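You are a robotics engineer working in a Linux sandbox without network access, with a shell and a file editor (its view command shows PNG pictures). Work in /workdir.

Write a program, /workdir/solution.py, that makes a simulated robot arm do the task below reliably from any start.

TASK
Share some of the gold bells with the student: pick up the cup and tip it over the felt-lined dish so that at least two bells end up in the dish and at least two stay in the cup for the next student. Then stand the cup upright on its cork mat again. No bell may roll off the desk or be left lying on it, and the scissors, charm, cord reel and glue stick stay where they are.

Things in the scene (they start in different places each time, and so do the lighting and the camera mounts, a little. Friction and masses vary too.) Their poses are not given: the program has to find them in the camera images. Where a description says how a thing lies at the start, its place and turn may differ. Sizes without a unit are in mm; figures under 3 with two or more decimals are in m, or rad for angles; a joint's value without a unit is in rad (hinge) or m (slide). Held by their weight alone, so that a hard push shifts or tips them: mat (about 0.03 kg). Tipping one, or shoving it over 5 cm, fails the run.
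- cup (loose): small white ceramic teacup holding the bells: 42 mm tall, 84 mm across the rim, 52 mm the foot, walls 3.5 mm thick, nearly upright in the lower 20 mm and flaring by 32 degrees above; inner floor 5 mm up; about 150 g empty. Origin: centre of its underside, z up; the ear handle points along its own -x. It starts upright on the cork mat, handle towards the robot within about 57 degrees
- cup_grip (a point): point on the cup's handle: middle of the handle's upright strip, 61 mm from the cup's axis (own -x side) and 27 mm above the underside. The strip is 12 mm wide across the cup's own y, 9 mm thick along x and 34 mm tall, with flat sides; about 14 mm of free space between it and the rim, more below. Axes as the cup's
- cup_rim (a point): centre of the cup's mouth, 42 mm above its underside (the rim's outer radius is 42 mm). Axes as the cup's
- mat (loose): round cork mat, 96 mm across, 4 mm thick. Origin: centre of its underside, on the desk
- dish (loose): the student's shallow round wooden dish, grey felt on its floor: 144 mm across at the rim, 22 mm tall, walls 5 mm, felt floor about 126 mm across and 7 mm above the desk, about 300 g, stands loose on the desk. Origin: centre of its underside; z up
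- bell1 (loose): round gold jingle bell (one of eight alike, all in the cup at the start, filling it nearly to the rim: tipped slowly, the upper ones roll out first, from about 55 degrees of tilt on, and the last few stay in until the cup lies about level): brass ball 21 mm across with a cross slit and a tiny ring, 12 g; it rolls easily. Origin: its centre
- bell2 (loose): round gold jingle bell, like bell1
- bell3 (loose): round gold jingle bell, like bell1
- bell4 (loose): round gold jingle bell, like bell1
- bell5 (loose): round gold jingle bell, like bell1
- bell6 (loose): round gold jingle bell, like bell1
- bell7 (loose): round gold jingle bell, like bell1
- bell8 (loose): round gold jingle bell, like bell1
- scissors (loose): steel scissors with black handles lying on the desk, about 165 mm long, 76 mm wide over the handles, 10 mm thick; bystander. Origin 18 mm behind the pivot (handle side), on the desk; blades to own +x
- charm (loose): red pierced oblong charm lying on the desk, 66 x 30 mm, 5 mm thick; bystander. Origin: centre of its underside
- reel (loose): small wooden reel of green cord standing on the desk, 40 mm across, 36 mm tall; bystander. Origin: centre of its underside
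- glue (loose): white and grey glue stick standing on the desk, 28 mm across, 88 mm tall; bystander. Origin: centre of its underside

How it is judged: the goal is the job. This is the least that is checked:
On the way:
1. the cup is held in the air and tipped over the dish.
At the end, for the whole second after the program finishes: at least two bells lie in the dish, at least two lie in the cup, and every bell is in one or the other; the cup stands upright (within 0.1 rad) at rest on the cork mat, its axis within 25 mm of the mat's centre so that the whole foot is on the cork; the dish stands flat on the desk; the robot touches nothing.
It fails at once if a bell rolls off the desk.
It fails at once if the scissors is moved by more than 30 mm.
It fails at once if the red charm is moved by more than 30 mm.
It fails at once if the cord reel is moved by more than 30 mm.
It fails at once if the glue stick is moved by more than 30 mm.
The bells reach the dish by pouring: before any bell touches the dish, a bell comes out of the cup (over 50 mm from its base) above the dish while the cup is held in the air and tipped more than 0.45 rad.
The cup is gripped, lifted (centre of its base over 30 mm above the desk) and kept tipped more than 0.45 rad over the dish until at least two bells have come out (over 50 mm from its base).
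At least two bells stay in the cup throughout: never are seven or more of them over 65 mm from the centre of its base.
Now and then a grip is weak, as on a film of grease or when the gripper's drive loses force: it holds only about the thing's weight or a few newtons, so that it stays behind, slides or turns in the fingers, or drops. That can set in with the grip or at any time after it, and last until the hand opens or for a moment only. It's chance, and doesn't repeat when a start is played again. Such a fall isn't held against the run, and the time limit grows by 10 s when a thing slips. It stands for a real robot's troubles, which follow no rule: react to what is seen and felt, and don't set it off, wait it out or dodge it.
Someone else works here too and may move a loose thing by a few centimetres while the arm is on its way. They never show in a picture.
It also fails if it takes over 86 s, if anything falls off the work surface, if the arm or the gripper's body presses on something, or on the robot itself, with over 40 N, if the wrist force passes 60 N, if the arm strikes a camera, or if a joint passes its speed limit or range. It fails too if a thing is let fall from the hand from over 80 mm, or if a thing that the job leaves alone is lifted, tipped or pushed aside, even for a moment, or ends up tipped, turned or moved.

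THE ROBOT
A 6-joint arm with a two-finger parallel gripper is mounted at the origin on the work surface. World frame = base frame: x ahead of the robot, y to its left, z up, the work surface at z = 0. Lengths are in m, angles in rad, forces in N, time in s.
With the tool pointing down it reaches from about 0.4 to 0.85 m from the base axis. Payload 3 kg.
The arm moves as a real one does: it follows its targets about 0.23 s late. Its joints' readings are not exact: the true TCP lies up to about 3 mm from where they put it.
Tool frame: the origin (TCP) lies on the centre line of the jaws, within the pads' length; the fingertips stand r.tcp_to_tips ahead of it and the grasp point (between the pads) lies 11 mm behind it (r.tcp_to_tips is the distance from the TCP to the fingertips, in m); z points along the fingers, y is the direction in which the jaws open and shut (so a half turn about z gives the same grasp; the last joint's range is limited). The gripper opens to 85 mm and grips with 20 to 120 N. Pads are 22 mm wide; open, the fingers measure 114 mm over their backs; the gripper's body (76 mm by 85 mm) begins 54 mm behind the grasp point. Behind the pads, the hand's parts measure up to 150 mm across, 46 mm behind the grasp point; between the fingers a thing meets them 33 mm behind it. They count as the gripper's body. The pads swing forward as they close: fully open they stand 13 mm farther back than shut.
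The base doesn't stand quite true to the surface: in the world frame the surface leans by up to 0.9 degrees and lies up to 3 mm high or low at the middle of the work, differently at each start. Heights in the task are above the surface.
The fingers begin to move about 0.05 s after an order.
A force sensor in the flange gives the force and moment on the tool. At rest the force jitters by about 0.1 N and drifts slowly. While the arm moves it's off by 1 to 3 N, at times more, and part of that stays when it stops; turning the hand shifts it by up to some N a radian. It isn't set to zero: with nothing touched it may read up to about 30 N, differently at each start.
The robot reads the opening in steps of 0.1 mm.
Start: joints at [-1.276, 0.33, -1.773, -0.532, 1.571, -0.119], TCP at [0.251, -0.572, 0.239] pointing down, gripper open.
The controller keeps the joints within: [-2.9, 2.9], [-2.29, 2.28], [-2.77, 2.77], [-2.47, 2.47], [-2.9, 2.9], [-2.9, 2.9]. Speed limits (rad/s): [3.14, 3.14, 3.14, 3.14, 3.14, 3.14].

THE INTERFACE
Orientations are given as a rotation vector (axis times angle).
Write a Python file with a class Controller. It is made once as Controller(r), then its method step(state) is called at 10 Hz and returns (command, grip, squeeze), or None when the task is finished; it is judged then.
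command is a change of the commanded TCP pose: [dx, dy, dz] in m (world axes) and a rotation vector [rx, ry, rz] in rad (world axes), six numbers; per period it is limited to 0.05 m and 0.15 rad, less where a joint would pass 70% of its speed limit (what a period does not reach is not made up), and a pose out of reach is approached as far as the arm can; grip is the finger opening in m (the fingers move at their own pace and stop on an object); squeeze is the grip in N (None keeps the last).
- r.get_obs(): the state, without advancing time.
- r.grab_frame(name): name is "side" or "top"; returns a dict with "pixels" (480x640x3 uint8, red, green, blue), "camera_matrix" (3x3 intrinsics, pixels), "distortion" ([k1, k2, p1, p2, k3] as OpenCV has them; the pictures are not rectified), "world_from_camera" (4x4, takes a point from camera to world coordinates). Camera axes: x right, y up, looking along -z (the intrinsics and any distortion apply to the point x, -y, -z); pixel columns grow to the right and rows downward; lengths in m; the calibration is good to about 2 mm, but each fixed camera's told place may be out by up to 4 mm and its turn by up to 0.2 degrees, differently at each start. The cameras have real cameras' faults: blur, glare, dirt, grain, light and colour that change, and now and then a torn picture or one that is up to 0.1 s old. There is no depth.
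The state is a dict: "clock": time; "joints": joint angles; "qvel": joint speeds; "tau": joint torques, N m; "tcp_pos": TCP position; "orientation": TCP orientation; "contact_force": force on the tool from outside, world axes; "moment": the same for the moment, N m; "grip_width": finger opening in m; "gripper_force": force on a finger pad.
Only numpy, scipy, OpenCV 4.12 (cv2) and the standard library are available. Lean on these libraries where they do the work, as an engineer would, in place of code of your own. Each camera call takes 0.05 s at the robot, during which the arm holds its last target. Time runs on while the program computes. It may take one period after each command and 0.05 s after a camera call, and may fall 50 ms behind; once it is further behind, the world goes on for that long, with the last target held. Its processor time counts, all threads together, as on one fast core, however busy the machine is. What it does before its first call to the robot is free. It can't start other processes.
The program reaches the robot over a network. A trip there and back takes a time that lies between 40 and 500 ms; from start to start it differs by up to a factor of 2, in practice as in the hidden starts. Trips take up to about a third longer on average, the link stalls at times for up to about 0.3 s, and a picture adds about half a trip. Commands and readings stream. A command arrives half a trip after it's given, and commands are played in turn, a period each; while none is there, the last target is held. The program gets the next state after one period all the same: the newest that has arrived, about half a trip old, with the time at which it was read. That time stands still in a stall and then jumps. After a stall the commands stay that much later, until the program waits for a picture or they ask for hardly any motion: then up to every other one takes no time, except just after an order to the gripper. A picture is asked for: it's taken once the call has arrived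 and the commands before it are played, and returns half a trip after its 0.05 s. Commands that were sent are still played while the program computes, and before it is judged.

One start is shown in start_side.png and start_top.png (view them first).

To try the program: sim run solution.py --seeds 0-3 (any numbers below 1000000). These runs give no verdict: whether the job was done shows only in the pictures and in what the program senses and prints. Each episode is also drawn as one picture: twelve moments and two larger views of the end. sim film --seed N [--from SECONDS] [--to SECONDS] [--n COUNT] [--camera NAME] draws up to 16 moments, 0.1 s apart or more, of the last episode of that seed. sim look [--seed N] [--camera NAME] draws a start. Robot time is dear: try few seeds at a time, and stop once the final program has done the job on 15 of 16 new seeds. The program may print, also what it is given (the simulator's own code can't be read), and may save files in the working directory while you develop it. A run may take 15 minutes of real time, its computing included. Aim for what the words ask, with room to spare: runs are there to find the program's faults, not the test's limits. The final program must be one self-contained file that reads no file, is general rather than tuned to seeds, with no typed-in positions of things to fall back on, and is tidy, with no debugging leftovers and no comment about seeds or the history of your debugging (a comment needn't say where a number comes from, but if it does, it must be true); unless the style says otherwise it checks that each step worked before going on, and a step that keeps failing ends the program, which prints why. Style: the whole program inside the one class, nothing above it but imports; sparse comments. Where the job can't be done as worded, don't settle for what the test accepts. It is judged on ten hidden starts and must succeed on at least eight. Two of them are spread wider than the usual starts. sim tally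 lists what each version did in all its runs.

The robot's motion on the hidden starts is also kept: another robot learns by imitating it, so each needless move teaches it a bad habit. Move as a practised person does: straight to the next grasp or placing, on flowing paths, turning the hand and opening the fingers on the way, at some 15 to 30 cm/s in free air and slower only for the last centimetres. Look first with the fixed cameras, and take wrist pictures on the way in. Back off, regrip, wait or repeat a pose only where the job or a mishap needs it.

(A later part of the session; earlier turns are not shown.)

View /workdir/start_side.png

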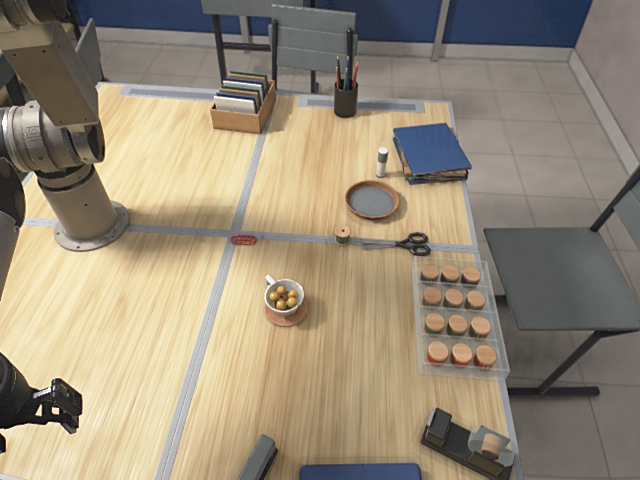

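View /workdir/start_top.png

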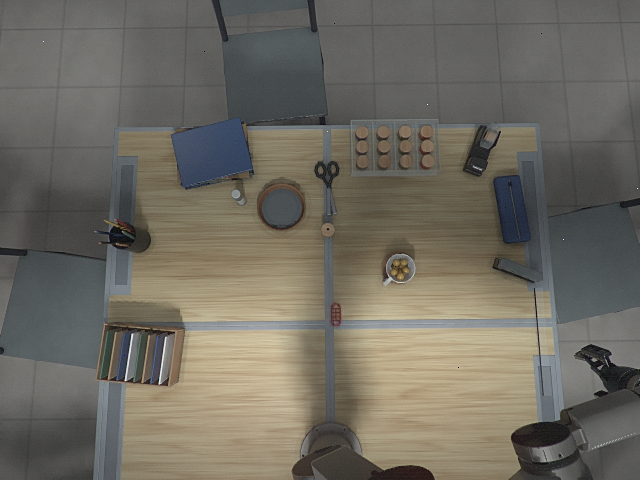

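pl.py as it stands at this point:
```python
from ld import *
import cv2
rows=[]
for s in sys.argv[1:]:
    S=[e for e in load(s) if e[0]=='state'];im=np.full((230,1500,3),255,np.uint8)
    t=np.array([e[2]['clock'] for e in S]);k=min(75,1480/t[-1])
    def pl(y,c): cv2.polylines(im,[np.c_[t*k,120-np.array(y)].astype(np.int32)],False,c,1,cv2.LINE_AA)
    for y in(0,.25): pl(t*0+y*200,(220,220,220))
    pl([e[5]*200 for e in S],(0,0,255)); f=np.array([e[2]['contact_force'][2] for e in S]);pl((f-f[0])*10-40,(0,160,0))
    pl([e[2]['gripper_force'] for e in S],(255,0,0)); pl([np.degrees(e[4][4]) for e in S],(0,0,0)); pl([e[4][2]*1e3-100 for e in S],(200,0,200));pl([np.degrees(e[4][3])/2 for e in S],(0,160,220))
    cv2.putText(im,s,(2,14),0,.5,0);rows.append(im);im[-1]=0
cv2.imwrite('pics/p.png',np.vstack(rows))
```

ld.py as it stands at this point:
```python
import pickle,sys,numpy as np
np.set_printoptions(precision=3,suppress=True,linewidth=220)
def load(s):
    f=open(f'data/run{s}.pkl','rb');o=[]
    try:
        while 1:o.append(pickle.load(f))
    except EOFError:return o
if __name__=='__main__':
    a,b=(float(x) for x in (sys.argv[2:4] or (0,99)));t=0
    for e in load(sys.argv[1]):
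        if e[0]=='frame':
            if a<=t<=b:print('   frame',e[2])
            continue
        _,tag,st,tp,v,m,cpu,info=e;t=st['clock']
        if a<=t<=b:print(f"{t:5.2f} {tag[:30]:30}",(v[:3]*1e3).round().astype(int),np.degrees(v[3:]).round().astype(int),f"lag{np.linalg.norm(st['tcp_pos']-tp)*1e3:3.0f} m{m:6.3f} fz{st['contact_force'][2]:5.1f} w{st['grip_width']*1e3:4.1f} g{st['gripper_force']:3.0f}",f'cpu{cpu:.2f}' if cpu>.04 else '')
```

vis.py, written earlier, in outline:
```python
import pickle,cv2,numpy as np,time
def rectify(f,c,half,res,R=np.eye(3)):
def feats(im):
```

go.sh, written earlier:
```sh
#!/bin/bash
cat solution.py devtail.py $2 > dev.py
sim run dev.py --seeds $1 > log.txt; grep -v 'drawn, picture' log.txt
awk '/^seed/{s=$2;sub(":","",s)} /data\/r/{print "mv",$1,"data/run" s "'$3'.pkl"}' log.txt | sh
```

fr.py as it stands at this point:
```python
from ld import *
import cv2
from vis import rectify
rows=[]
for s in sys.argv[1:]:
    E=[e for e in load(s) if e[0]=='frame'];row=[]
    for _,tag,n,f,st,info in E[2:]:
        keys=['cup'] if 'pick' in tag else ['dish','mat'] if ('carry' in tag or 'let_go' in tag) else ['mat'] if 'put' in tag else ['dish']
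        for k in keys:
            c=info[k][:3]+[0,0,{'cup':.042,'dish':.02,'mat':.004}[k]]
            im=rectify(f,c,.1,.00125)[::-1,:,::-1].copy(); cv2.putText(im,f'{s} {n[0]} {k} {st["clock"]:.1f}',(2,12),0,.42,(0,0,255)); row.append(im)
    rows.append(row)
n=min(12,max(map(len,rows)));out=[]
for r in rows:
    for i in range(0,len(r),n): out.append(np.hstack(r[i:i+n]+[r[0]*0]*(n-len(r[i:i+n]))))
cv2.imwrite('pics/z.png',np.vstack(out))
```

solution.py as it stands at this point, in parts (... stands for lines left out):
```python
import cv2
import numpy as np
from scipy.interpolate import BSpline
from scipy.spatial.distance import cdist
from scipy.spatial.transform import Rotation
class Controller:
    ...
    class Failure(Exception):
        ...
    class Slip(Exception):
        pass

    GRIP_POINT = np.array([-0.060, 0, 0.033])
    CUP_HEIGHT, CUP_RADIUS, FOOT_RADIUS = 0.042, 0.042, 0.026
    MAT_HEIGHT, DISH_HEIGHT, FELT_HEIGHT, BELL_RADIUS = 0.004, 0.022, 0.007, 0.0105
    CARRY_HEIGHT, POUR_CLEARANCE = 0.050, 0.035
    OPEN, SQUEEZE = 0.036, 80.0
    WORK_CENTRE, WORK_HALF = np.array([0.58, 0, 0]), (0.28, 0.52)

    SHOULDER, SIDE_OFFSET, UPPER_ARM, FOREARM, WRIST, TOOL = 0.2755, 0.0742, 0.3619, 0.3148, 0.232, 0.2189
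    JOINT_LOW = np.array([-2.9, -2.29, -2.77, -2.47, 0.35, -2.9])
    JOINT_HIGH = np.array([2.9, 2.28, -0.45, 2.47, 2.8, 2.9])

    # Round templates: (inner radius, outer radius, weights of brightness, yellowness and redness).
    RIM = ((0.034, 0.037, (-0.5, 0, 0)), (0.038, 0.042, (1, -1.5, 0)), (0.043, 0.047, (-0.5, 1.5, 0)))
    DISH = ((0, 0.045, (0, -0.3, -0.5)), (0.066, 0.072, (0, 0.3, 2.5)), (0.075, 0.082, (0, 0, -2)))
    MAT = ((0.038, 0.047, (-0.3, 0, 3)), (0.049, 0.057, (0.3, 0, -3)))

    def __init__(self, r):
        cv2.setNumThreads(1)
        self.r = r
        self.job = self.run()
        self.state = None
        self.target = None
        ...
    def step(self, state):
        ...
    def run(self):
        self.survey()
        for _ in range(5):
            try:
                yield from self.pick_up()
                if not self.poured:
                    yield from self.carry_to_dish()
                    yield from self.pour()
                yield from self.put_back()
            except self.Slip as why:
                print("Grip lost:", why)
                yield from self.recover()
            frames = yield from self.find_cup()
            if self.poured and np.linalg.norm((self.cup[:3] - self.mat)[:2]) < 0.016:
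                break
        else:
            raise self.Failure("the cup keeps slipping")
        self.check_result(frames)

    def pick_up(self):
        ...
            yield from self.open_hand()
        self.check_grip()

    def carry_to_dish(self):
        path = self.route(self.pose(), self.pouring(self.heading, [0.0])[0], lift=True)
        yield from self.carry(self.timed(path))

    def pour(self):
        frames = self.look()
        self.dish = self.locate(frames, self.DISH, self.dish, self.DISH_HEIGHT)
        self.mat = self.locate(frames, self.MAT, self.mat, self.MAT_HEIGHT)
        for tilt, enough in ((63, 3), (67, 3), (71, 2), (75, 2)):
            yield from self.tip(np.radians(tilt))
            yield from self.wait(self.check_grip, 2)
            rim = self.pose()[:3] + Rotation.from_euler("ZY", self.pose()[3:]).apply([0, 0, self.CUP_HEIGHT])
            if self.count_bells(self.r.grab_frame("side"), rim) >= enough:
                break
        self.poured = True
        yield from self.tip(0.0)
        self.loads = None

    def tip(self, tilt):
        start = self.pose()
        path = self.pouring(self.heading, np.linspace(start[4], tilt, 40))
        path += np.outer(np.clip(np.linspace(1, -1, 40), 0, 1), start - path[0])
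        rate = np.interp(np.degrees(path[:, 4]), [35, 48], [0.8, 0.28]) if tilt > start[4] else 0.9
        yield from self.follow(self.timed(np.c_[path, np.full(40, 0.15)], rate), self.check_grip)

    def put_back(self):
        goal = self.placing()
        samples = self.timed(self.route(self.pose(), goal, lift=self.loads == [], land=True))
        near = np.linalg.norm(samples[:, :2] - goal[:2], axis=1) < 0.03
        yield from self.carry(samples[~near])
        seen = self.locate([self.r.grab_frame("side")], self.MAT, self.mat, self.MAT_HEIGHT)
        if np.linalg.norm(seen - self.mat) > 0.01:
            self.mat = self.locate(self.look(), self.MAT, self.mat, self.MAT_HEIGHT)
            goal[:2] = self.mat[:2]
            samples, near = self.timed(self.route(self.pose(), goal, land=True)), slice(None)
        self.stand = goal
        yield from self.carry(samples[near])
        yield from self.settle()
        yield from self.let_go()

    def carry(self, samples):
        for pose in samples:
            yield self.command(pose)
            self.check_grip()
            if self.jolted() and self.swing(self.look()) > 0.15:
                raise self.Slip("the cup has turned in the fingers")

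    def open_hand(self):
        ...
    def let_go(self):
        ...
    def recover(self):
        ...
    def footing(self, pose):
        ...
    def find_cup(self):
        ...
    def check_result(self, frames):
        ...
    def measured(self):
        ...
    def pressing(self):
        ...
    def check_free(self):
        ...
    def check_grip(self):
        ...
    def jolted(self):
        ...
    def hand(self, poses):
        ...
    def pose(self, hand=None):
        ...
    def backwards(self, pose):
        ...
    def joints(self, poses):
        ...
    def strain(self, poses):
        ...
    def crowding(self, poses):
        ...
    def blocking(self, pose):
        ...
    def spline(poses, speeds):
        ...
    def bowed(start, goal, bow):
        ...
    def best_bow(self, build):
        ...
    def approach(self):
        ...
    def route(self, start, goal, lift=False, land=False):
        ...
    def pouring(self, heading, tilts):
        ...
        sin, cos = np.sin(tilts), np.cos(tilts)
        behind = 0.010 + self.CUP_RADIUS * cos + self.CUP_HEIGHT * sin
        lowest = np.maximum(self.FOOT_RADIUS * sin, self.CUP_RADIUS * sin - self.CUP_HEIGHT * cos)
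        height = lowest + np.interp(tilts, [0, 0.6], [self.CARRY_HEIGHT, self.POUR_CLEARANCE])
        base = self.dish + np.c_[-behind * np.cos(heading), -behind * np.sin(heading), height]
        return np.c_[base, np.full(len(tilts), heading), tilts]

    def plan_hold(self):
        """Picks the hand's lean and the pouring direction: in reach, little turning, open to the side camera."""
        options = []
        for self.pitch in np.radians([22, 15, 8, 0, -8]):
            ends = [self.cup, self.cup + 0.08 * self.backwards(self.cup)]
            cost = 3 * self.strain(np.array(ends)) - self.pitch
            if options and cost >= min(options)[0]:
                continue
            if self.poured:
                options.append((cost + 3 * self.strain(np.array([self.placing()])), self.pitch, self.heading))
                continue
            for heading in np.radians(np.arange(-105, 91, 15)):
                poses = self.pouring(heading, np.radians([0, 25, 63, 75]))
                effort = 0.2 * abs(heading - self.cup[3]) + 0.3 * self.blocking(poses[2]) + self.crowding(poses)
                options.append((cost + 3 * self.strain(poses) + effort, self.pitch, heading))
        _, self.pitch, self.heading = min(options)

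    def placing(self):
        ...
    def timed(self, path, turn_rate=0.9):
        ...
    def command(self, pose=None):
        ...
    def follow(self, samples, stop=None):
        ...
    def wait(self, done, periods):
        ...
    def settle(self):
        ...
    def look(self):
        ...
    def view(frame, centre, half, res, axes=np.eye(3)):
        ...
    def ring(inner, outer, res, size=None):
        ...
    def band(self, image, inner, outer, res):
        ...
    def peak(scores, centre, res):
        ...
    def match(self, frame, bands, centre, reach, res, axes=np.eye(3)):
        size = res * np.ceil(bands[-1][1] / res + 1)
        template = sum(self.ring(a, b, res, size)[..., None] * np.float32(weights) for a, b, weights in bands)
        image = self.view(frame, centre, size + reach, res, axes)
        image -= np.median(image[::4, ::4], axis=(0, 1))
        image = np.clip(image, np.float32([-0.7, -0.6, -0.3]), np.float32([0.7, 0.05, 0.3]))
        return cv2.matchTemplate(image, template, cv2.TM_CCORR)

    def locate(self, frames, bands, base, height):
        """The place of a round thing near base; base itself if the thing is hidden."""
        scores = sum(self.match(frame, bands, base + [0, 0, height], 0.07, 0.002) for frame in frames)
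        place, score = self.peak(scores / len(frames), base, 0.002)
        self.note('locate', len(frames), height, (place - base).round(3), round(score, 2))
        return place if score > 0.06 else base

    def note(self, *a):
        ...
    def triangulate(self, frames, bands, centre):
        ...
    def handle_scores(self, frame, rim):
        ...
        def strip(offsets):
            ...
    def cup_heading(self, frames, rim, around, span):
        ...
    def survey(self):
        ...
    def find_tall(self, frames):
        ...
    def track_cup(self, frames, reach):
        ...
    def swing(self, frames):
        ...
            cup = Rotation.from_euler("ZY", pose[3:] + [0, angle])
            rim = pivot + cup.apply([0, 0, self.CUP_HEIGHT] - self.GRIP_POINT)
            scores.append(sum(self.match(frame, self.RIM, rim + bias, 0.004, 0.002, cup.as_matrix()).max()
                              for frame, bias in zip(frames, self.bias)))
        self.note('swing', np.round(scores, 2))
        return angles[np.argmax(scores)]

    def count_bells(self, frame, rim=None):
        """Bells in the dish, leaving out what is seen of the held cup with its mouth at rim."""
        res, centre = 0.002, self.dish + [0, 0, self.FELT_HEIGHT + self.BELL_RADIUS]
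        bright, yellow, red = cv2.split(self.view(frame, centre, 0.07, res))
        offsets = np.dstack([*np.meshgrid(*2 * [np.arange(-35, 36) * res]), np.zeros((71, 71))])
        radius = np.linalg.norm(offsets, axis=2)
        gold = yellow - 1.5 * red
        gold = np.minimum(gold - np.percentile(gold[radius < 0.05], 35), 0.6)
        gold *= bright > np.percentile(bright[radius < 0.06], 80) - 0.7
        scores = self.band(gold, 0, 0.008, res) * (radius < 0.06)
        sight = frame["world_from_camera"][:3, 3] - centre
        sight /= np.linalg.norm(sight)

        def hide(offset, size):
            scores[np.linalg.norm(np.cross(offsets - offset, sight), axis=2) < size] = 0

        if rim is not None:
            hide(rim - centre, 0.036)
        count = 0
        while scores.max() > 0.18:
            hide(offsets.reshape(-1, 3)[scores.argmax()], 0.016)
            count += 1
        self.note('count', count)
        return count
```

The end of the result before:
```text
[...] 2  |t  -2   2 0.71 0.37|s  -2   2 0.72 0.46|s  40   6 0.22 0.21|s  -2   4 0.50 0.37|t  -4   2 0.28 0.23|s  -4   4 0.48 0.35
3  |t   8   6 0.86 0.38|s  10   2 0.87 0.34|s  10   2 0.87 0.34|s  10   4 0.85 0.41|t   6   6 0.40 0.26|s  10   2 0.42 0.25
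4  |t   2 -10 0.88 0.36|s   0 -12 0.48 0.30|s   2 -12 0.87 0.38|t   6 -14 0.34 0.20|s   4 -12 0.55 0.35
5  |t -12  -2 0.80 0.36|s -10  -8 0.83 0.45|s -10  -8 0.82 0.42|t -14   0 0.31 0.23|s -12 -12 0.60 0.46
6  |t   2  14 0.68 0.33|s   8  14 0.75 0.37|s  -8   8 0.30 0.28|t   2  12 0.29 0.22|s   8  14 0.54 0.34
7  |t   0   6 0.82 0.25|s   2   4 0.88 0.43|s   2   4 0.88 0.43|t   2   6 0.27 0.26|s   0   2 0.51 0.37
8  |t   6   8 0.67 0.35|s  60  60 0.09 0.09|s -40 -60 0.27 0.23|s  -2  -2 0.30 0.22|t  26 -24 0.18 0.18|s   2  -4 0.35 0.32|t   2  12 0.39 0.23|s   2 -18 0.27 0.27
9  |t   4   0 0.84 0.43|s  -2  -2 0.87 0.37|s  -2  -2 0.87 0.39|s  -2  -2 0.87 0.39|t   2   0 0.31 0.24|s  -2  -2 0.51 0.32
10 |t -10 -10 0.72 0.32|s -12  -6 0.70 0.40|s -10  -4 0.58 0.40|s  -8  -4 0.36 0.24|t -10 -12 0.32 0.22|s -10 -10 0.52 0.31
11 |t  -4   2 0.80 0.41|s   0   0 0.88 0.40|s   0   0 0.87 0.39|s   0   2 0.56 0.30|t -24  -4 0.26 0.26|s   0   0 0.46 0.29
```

```bash
cd /workdir; cat > ed2.py <<'E'
s=open('solution.py').read()
def rep(a,b):
    global s
    assert a in s,a
    s=s.replace(a,b)
def between(a,b,new):
    global s
    i=s.index(a);j=s.index(b,i);s=s[:i]+new+s[j:]
between('    def pour(self)','    def carry(self','''    def pour(self):
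        frames = self.look()
        self.track_dish(frames)
        self.track_mat(frames)
        samples = self.tipping(np.radians(63))
        early = samples[:, 4] < np.radians(53)
        yield from self.follow(samples[early], self.check_grip)
        if self.count_poured() < 3:
            yield from self.follow(samples[~early], self.check_grip)
        for enough in (3, 3, 2, 0):
            yield from self.wait(self.check_grip, 2)
            if not enough or self.count_poured() >= enough:
                break
            yield from self.follow(self.tipping(self.pose()[4] + np.radians(4)), self.check_grip)
        self.poured = True
        yield from self.follow(self.tipping(0.0), self.check_grip)
        self.loads = None

    def put_back(self):
        goal = self.placing()
        samples = self.timed(self.route(self.pose(), goal, lift=self.loads == [], land=True))
        near = np.linalg.norm(samples[:, :3] - goal[:3], axis=1) < 0.04
        yield from self.carry(samples[~near])
        self.stand, self.squeeze = goal, self.LIGHT_SQUEEZE  # lets the cup level itself on the mat
        yield from self.follow(samples[near])
        yield from self.settle()
        yield from self.let_go()

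''')
rep('''    def plan_hold(self):''','''    def tipping(self, tilt):
        start = self.pose()
        path = self.pouring(self.heading, np.linspace(start[4], tilt, 40))
        path += np.outer(np.clip(np.linspace(1, -1, 40), 0, 1), start - path[0])
        rate = np.interp(np.degrees(path[:, 4]), [35, 48], [0.8, 0.28]) if tilt > start[4] else 0.9
        return self.timed(np.c_[path, np.full(40, 0.15)], rate)

    def plan_hold(self):''')
rep("OPEN, SQUEEZE = 0.036, 80.0","OPEN, SQUEEZE, LIGHT_SQUEEZE = 0.036, 80.0, 30.0")
rep("    MAT = ((0.038, 0.047, (-0.3, 0, 3)), (0.049, 0.057, (0.3, 0, -3)))\n","")
between('    def locate(','    def note','''    def track_dish(self, frames):
        scores = sum(self.match(frame, self.DISH, self.dish + [0, 0, self.DISH_HEIGHT], 0.07, 0.002)
                     for frame in frames)
        place, score = self.peak(scores, self.dish, 0.002)
        self.note('dish', (place - self.dish).round(3), round(score, 2))
        if score > 0.25:
            self.dish = place

    def track_mat(self, frames):
        """Scores the share of the mat's outline that shows as an edge from wood to cork."""
        res, n, scores = 0.002, 26, 0
        inward = -np.dstack(np.mgrid[-n:n + 1, -n:n + 1][::-1]) * res / 0.048
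        template = np.float32(self.ring(0.046, 0.050, res, n * res)[..., None] * inward)
        for frame in frames:
            image = self.view(frame, self.mat + [0, 0, self.MAT_HEIGHT], n * res + 0.06, res)
            bright, yellow, red = cv2.split(cv2.GaussianBlur(image, (0, 0), 1))
            warm = (yellow > np.percentile(yellow, 70) - 0.15) & (bright > np.percentile(bright, 70) - 0.9)
            slope = np.dstack(np.gradient(3 * red - 0.4 * bright)[::-1])
            slope *= (cv2.erode(np.uint8(warm), None) / (np.linalg.norm(slope, axis=2) + 0.015))[..., None]
            scores += np.maximum(cv2.matchTemplate(slope, template, cv2.TM_CCORR), 0) ** 2
        place, score = self.peak(np.sqrt(scores), self.mat, res)
        self.note('mat', (place - self.mat).round(3), round(score, 2))
        if score > 0.55:
            self.mat = place

''')
rep('''    def count_bells(''','''    def count_poured(self):
        pose = self.pose()
        rim = pose[:3] + Rotation.from_euler("ZY", pose[3:]).apply([0, 0, self.CUP_HEIGHT])
        return self.count_bells(self.r.grab_frame("side"), rim)

    def count_bells(''')
rep('''            if self.poured and np.linalg.norm((self.cup[:3] - self.mat)[:2]) < 0.016:''','''            self.track_mat(frames)
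            self.poured = self.poured or min(self.count_bells(frame, self.cup[:3] + [0, 0, 0.03]) for frame in frames) >= 2
            if self.poured and np.linalg.norm((self.cup[:3] - self.mat)[:2]) < 0.018:''')
open('solution.py','w').write(s)
E
python3 ed2.py
cat > inj.tpl <<'E'

_B2 = Controller
class Controller(_B2):
    CUPS={0:(.495,.264),1:(.453,-.248),2:(.599,.055),3:(.567,-.272),4:(.495,.168),5:(.543,-.16),6:(.47,.132),7:(.491,-.23),8:(.568,.195),9:(.617,-.236),10:(.587,.227),11:(.591,.063)}
    CFG=__CFG__   # seed: (tag, periods into it, duration, hide force reading, width)
    on=None; n=0; done=False; cfg=None
    def step(s, st):
        if s.on is not None and s.cfg[3] and st['grip_width']>.007: st=dict(st,gripper_force=78.)
        return super().step(st)
    def inject(s,c,st):
        if c is None: return c
        if s.cfg is None: s.cfg=s.CFG[min(s.CUPS,key=lambda k:np.linalg.norm(s.cup[:2]-s.CUPS[k]))]
        if not s.done and s.on is None and s.tag.startswith(s.cfg[0]):
            s.n+=1
            if s.n>s.cfg[1]: s.on=0; print('  INJECT',s.cfg,round(st['clock'],1),s.pose().round(3))
        if s.on is not None:
            s.on+=1
            if c[1]>.02 or s.on>s.cfg[2]: s.on=None; s.done=True
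            else: return c[0],s.cfg[4],c[2]
        return c
E
sed "s/__CFG__/{3:('carry',0,99,1,.0119),5:('carry',10,99,1,.0119),7:('put_back',8,99,1,.0119),10:('carry',14,3,1,.0119)}/" inj.tpl > inj.py; ./go.sh 3,5,7,10 inj.py i;  python3 pl.py 3i 5i 7i 10i
```

View /workdir/pics/p.png

```text
seed 3: ran (14.42 s, 0.07 s of it while the program computed)
  peaks (forces smoothed over 0.04 s; joint_speed as a share of its limit): {'wrist_N': 11.78, 'joint_speed': 0.54}; upsets: ['dish was moved 25 mm at 6.0 s']
  printed:
    data/r25178_24134.pkl
      2.3 track [0. 0. 0.] 0.71
      INJECT ('carry', 0, 99, 1, 0.0119) 4.1 [ 0.567 -0.272  0.005  0.157  0.   ]
      5.0 swing [0.17 0.11 0.08 0.05 0.04 0.01 0.14]
      6.0 swing [0.06 0.05 0.03 0.01 0.02 0.03 0.02]
      6.8 swing [0.07 0.06 0.07 0.06 0.05 0.02 0.02]
      7.5 swing [0.09 0.02 0.01 0.01 0.01 0.06 0.05]
      8.1 dish [-0.016  0.07   0.   ] 0.21
      8.1 mat [0.01  0.004 0.   ] 1.21
      10.1 count 4
      10.4 count 3
      12.9 swing [0.05 0.06 0.06 0.08 0.11 0.23 0.11]
    Grip lost: the cup has turned in the fingers
    Stopped: the way leads out of the arm's reach
    {'cup': [0.567, -0.272, 0.003, 0.157, 0.0], 'dish': [0.523, 0.163, -0.004], 'mat': [0.577, -0.268, -0.001], 'pitch': 0.384, 'heading': -0.262}
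seed 5: ran (23.34 s, 0.08 s of it while the program computed)
  peaks (forces smoothed over 0.04 s; joint_speed as a share of its limit): {'wrist_N': 16.84, 'joint_speed': 0.52}
  printed:
    data/r25179_24134.pkl
      2.7 track [0. 0. 0.] 0.61
      INJECT ('carry', 10, 99, 1, 0.0119) 5.6 [ 0.558 -0.075  0.049 -0.185  0.   ]
      6.1 swing [ 0.02  0.01  0.01  0.01  0.01 -0.    0.01]
      7.0 swing [0.02 0.02 0.03 0.03 0.03 0.02 0.13]
    Grip lost: the cup has turned in the fingers
      9.5 track [0.003 0.    0.   ] 0.51
      9.5 mat [-0.012 -0.006  0.   ] 1.09
      9.5 count 0
      9.5 count 0
      9.8 track [0.003 0.    0.   ] 0.52
      12.9 dish [0.004 0.006 0.   ] 0.67
      12.9 mat [0. 0. 0.] 1.11
      14.8 count 1
      15.9 count 4
      21.8 track [0.001 0.    0.   ] 0.49
      21.8 mat [0.002 0.    0.   ] 0.63
      21.8 count 5
      21.8 count 5
    The cup is back on its mat; 5 bells are seen in the dish.
    {'cup': [0.531, -0.166, 0.002, -0.157, 0.0], 'dish': [0.652, 0.154, -0.001], 'mat': [0.533, -0.166, -0.001], 'pitch': 0.384, 'heading': -0.262}
seed 7: ran (24.67 s, 0.07 s of it while the program computed)
  peaks (forces smoothed over 0.04 s; joint_speed as a share of its limit): {'wrist_N': 6.15, 'joint_speed': 0.48}
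  printed:
    data/r25180_24134.pkl
      2.4 track [0. 0. 0.] 0.72
      7.4 dish [-0.002 -0.002  0.   ] 0.6
      7.4 mat [0.002 0.004 0.   ] 1.19
      9.3 count 0
      10.4 count 5
      13.1 swing [0.12 0.04 0.02 0.04 0.04 0.   0.01]
      INJECT ('put_back', 8, 99, 1, 0.0119) 13.4 [ 0.483  0.107  0.05  -0.274  0.   ]
      14.0 swing [0.1  0.11 0.18 0.17 0.1  0.09 0.06]
    Grip lost: the cup has turned in the fingers
      16.5 track [0.002 0.    0.   ] 0.43
      16.5 mat [0. 0. 0.] 1.19
      17.1 track [ 0.002 -0.002  0.   ] 0.38
      23.1 track [ 0.002 -0.003  0.   ] 0.52
      23.1 mat [-0.002  0.     0.   ] 0.52
      23.1 count 5
      23.1 count 4
    The cup is back on its mat; 5 bells are seen in the dish.
    {'cup': [0.494, -0.229, 0.004, -0.14, 0.0], 'dish': [0.484, 0.273, -0.0], 'mat': [0.493, -0.226, 0.001], 'pitch': 0.0, 'heading': -0.262}
seed 10: stopped at 8.23 s: the force at the wrist passed 60 N (8.23 s, 0.07 s of it while the program computed)
  peaks (forces smoothed over 0.04 s; joint_speed as a share of its limit): {'wrist_N': 63.08, 'joint_speed': 0.24}
  printed:
    data/r25181_24134.pkl
      4.0 track [0.001 0.    0.   ] 0.49
      INJECT ('carry', 14, 3, 1, 0.0119) 7.1 [0.552 0.053 0.054 0.208 0.   ]
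      7.7 swing [0.06 0.06 0.04 0.08 0.07 0.11 0.11]
    Grip lost: the cup has turned in the fingers
4 run
```

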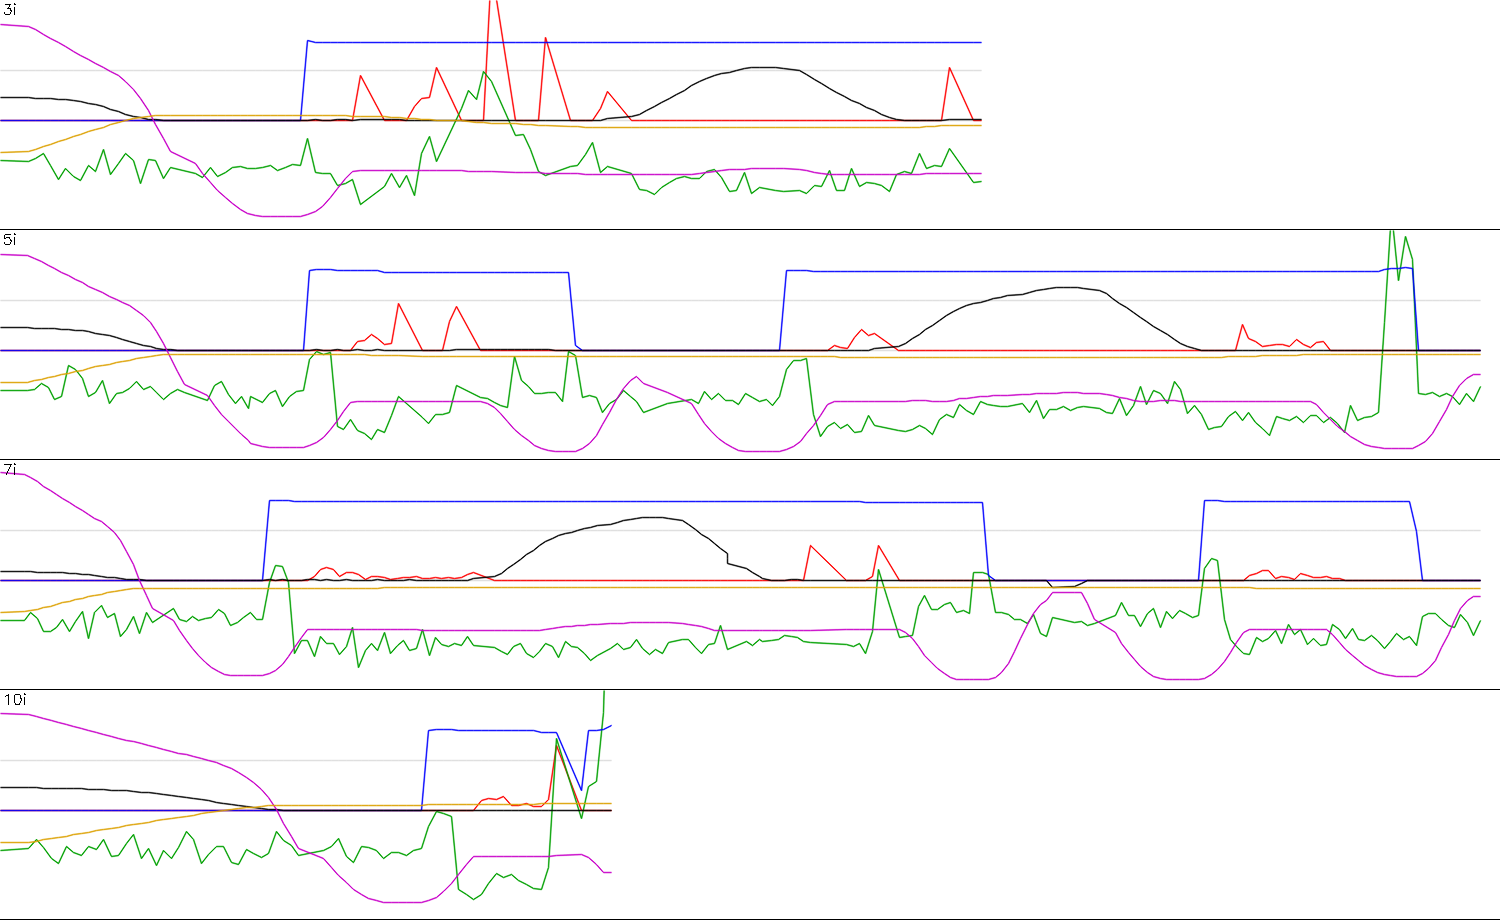

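```bash
cd /workdir; cat > fr2.py <<'E'
from ld import *
import cv2
from vis import rectify
rows=[]
for s in sys.argv[1:]:
    row=[]
    for _,tag,n,f,st,info in [e for e in load(s) if e[0]=='frame'][4:28]:
        c=st['tcp_pos']*[1,1,0]+[.04,0,.03]
        im=rectify(f,c,.13,.0016)[::-1,:,::-1].copy(); cv2.putText(im,f'{s} {n[0]} {st["clock"]:.1f}',(2,12),0,.42,(0,0,255)); row.append(im)
    rows+=[row[i:i+12] for i in range(0,len(row),12)]
cv2.imwrite('pics/z.png',np.vstack([np.hstack(r+[r[0]*0]*(12-len(r))) for r in rows]))
E
python3 fr2.py 3i 5i 7i 10i; python3 ld.py 10i 7 9; python3 ld.py 3i 4 6.2;  python3 ld.py 5i 5.5 7
```

View /workdir/pics/z.png

```text
 7.02 carry_to_dish/carry            [556  75  54] [12  0] lag 77 m 0.032 fz 11.3 w10.5 g 79 
 7.12 carry_to_dish/carry            [552  53  54] [12  0] lag 80 m 0.016 fz 10.9 w10.5 g 79 
 7.22 carry_to_dish/carry            [548  30  54] [12  0] lag 82 m 0.017 fz 10.7 w11.0 g 78 
 7.32 carry_to_dish/carry            [543   8  54] [12  0] lag 83 m 0.054 fz 12.9 w11.9 g 78 
   frame top
   frame side
 7.42 recover/follow                 [545  12  55] [12  0] lag 57 m 0.324 fz 25.8 w11.9 g 78 
 7.75 recover/follow                 [546  15  56] [12  0] lag  2 m 0.000 fz 17.8 w11.5 g 19 
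 7.85 recover/follow                 [546  15  52] [12  0] lag  6 m 0.000 fz 21.0 w10.2 g 79 
 7.95 recover/follow                 [546  15  46] [12  0] lag 12 m 0.000 fz 21.6 w10.2 g 79 
 8.05 recover/follow                 [546  15  38] [12  0] lag 19 m 0.000 fz 28.4 w10.2 g 80 
 8.15 recover/settle/wait            [546  15  38] [12  0] lag 19 m 0.000 fz 56.7 w10.2 g 84 
 4.00 pick_up/wait                   [ 567 -272    3] [9 0] lag  1 m 0.000 fz  0.5 w21.5 g  0 
 4.10 carry_to_dish/carry            [ 567 -272    5] [9 0] lag  1 m 0.000 fz  3.2 w10.2 g 80 
 4.20 carry_to_dish/carry            [ 567 -272    8] [9 0] lag  4 m 0.000 fz -0.3 w10.9 g 78 
 4.30 carry_to_dish/carry            [ 566 -272   14] [9 0] lag  9 m 0.000 fz -0.3 w11.9 g 78 
 4.40 carry_to_dish/carry            [ 566 -271   22] [9 0] lag 18 m 0.000 fz -0.4 w11.9 g 78 
 4.50 carry_to_dish/carry            [ 566 -269   32] [9 0] lag 25 m 0.000 fz -1.6 w11.9 g 78 
 4.60 carry_to_dish/carry            [ 565 -264   42] [9 0] lag 31 m 0.000 fz -1.4 w11.9 g 78 
 4.70 carry_to_dish/carry            [ 563 -253   49] [8 0] lag 36 m 0.000 fz -1.0 w11.9 g 78 
   frame top
   frame side
 4.80 carry_to_dish/carry            [ 561 -238   49] [7 0] lag 41 m 0.222 fz -3.4 w11.9 g 78 
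 5.12 carry_to_dish/carry            [ 562 -220   49] [6 0] lag 37 m 0.000 fz -1.7 w11.9 g 78 
 5.22 carry_to_dish/carry            [ 566 -202   49] [5 0] lag 52 m 0.000 fz -0.4 w11.9 g 78 
 5.33 carry_to_dish/carry            [ 570 -183   49] [4 0] lag 63 m 0.000 fz -1.8 w11.9 g 78 
 5.42 carry_to_dish/carry            [ 576 -163   49] [4 0] lag 70 m 0.000 fz -0.6 w11.9 g 78 
 5.53 carry_to_dish/carry            [ 582 -143   49] [3 0] lag 75 m 0.068 fz -2.5 w11.9 g 78 
 5.62 carry_to_dish/carry            [ 588 -123   49] [2 0] lag 79 m 0.109 fz  1.6 w11.9 g 78 
 5.72 carry_to_dish/carry            [ 592 -101   49] [1 0] lag 82 m 0.114 fz  3.4 w11.9 g 78 
   frame top
   frame side
 5.83 carry_to_dish/carry            [592 -79  49] [-1  0] lag 84 m 0.264 fz  0.8 w11.9 g 78 
 6.15 carry_to_dish/carry            [590 -57  49] [-2  0] lag 55 m 0.000 fz  6.1 w11.9 g 78 
 5.56 carry_to_dish/carry            [558 -75  49] [-11   0] lag 64 m 0.055 fz -7.3 w10.3 g 79 
 5.66 carry_to_dish/carry            [561 -54  49] [-11   0] lag 71 m 0.025 fz -7.6 w10.3 g 78 
 5.76 carry_to_dish/carry            [565 -33  49] [-11   0] lag 76 m 0.032 fz -5.9 w11.9 g 78 
   frame top
   frame side
 5.86 carry_to_dish/carry            [569 -11  49] [-12   0] lag 80 m 0.234 fz -4.0 w11.9 g 78 
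 6.21 carry_to_dish/carry            [572  10  49] [-12   0] lag 51 m 0.000 fz -6.1 w11.9 g 78 
 6.31 carry_to_dish/carry            [576  32  49] [-13   0] lag 67 m 0.000 fz -6.8 w11.9 g 78 
 6.41 carry_to_dish/carry            [580  53  49] [-13   0] lag 76 m 0.000 fz -5.8 w11.9 g 78 
 6.51 carry_to_dish/carry            [583  74  49] [-13   0] lag 80 m 0.000 fz -5.8 w11.9 g 78 
 6.61 carry_to_dish/carry            [587  94  49] [-14   0] lag 81 m 0.141 fz -5.6 w11.9 g 78 
   frame top
   frame side
 6.71 recover/follow                 [586  91  49] [-14   0] lag 57 m 0.217 fz -2.9 w11.9 g 78
```

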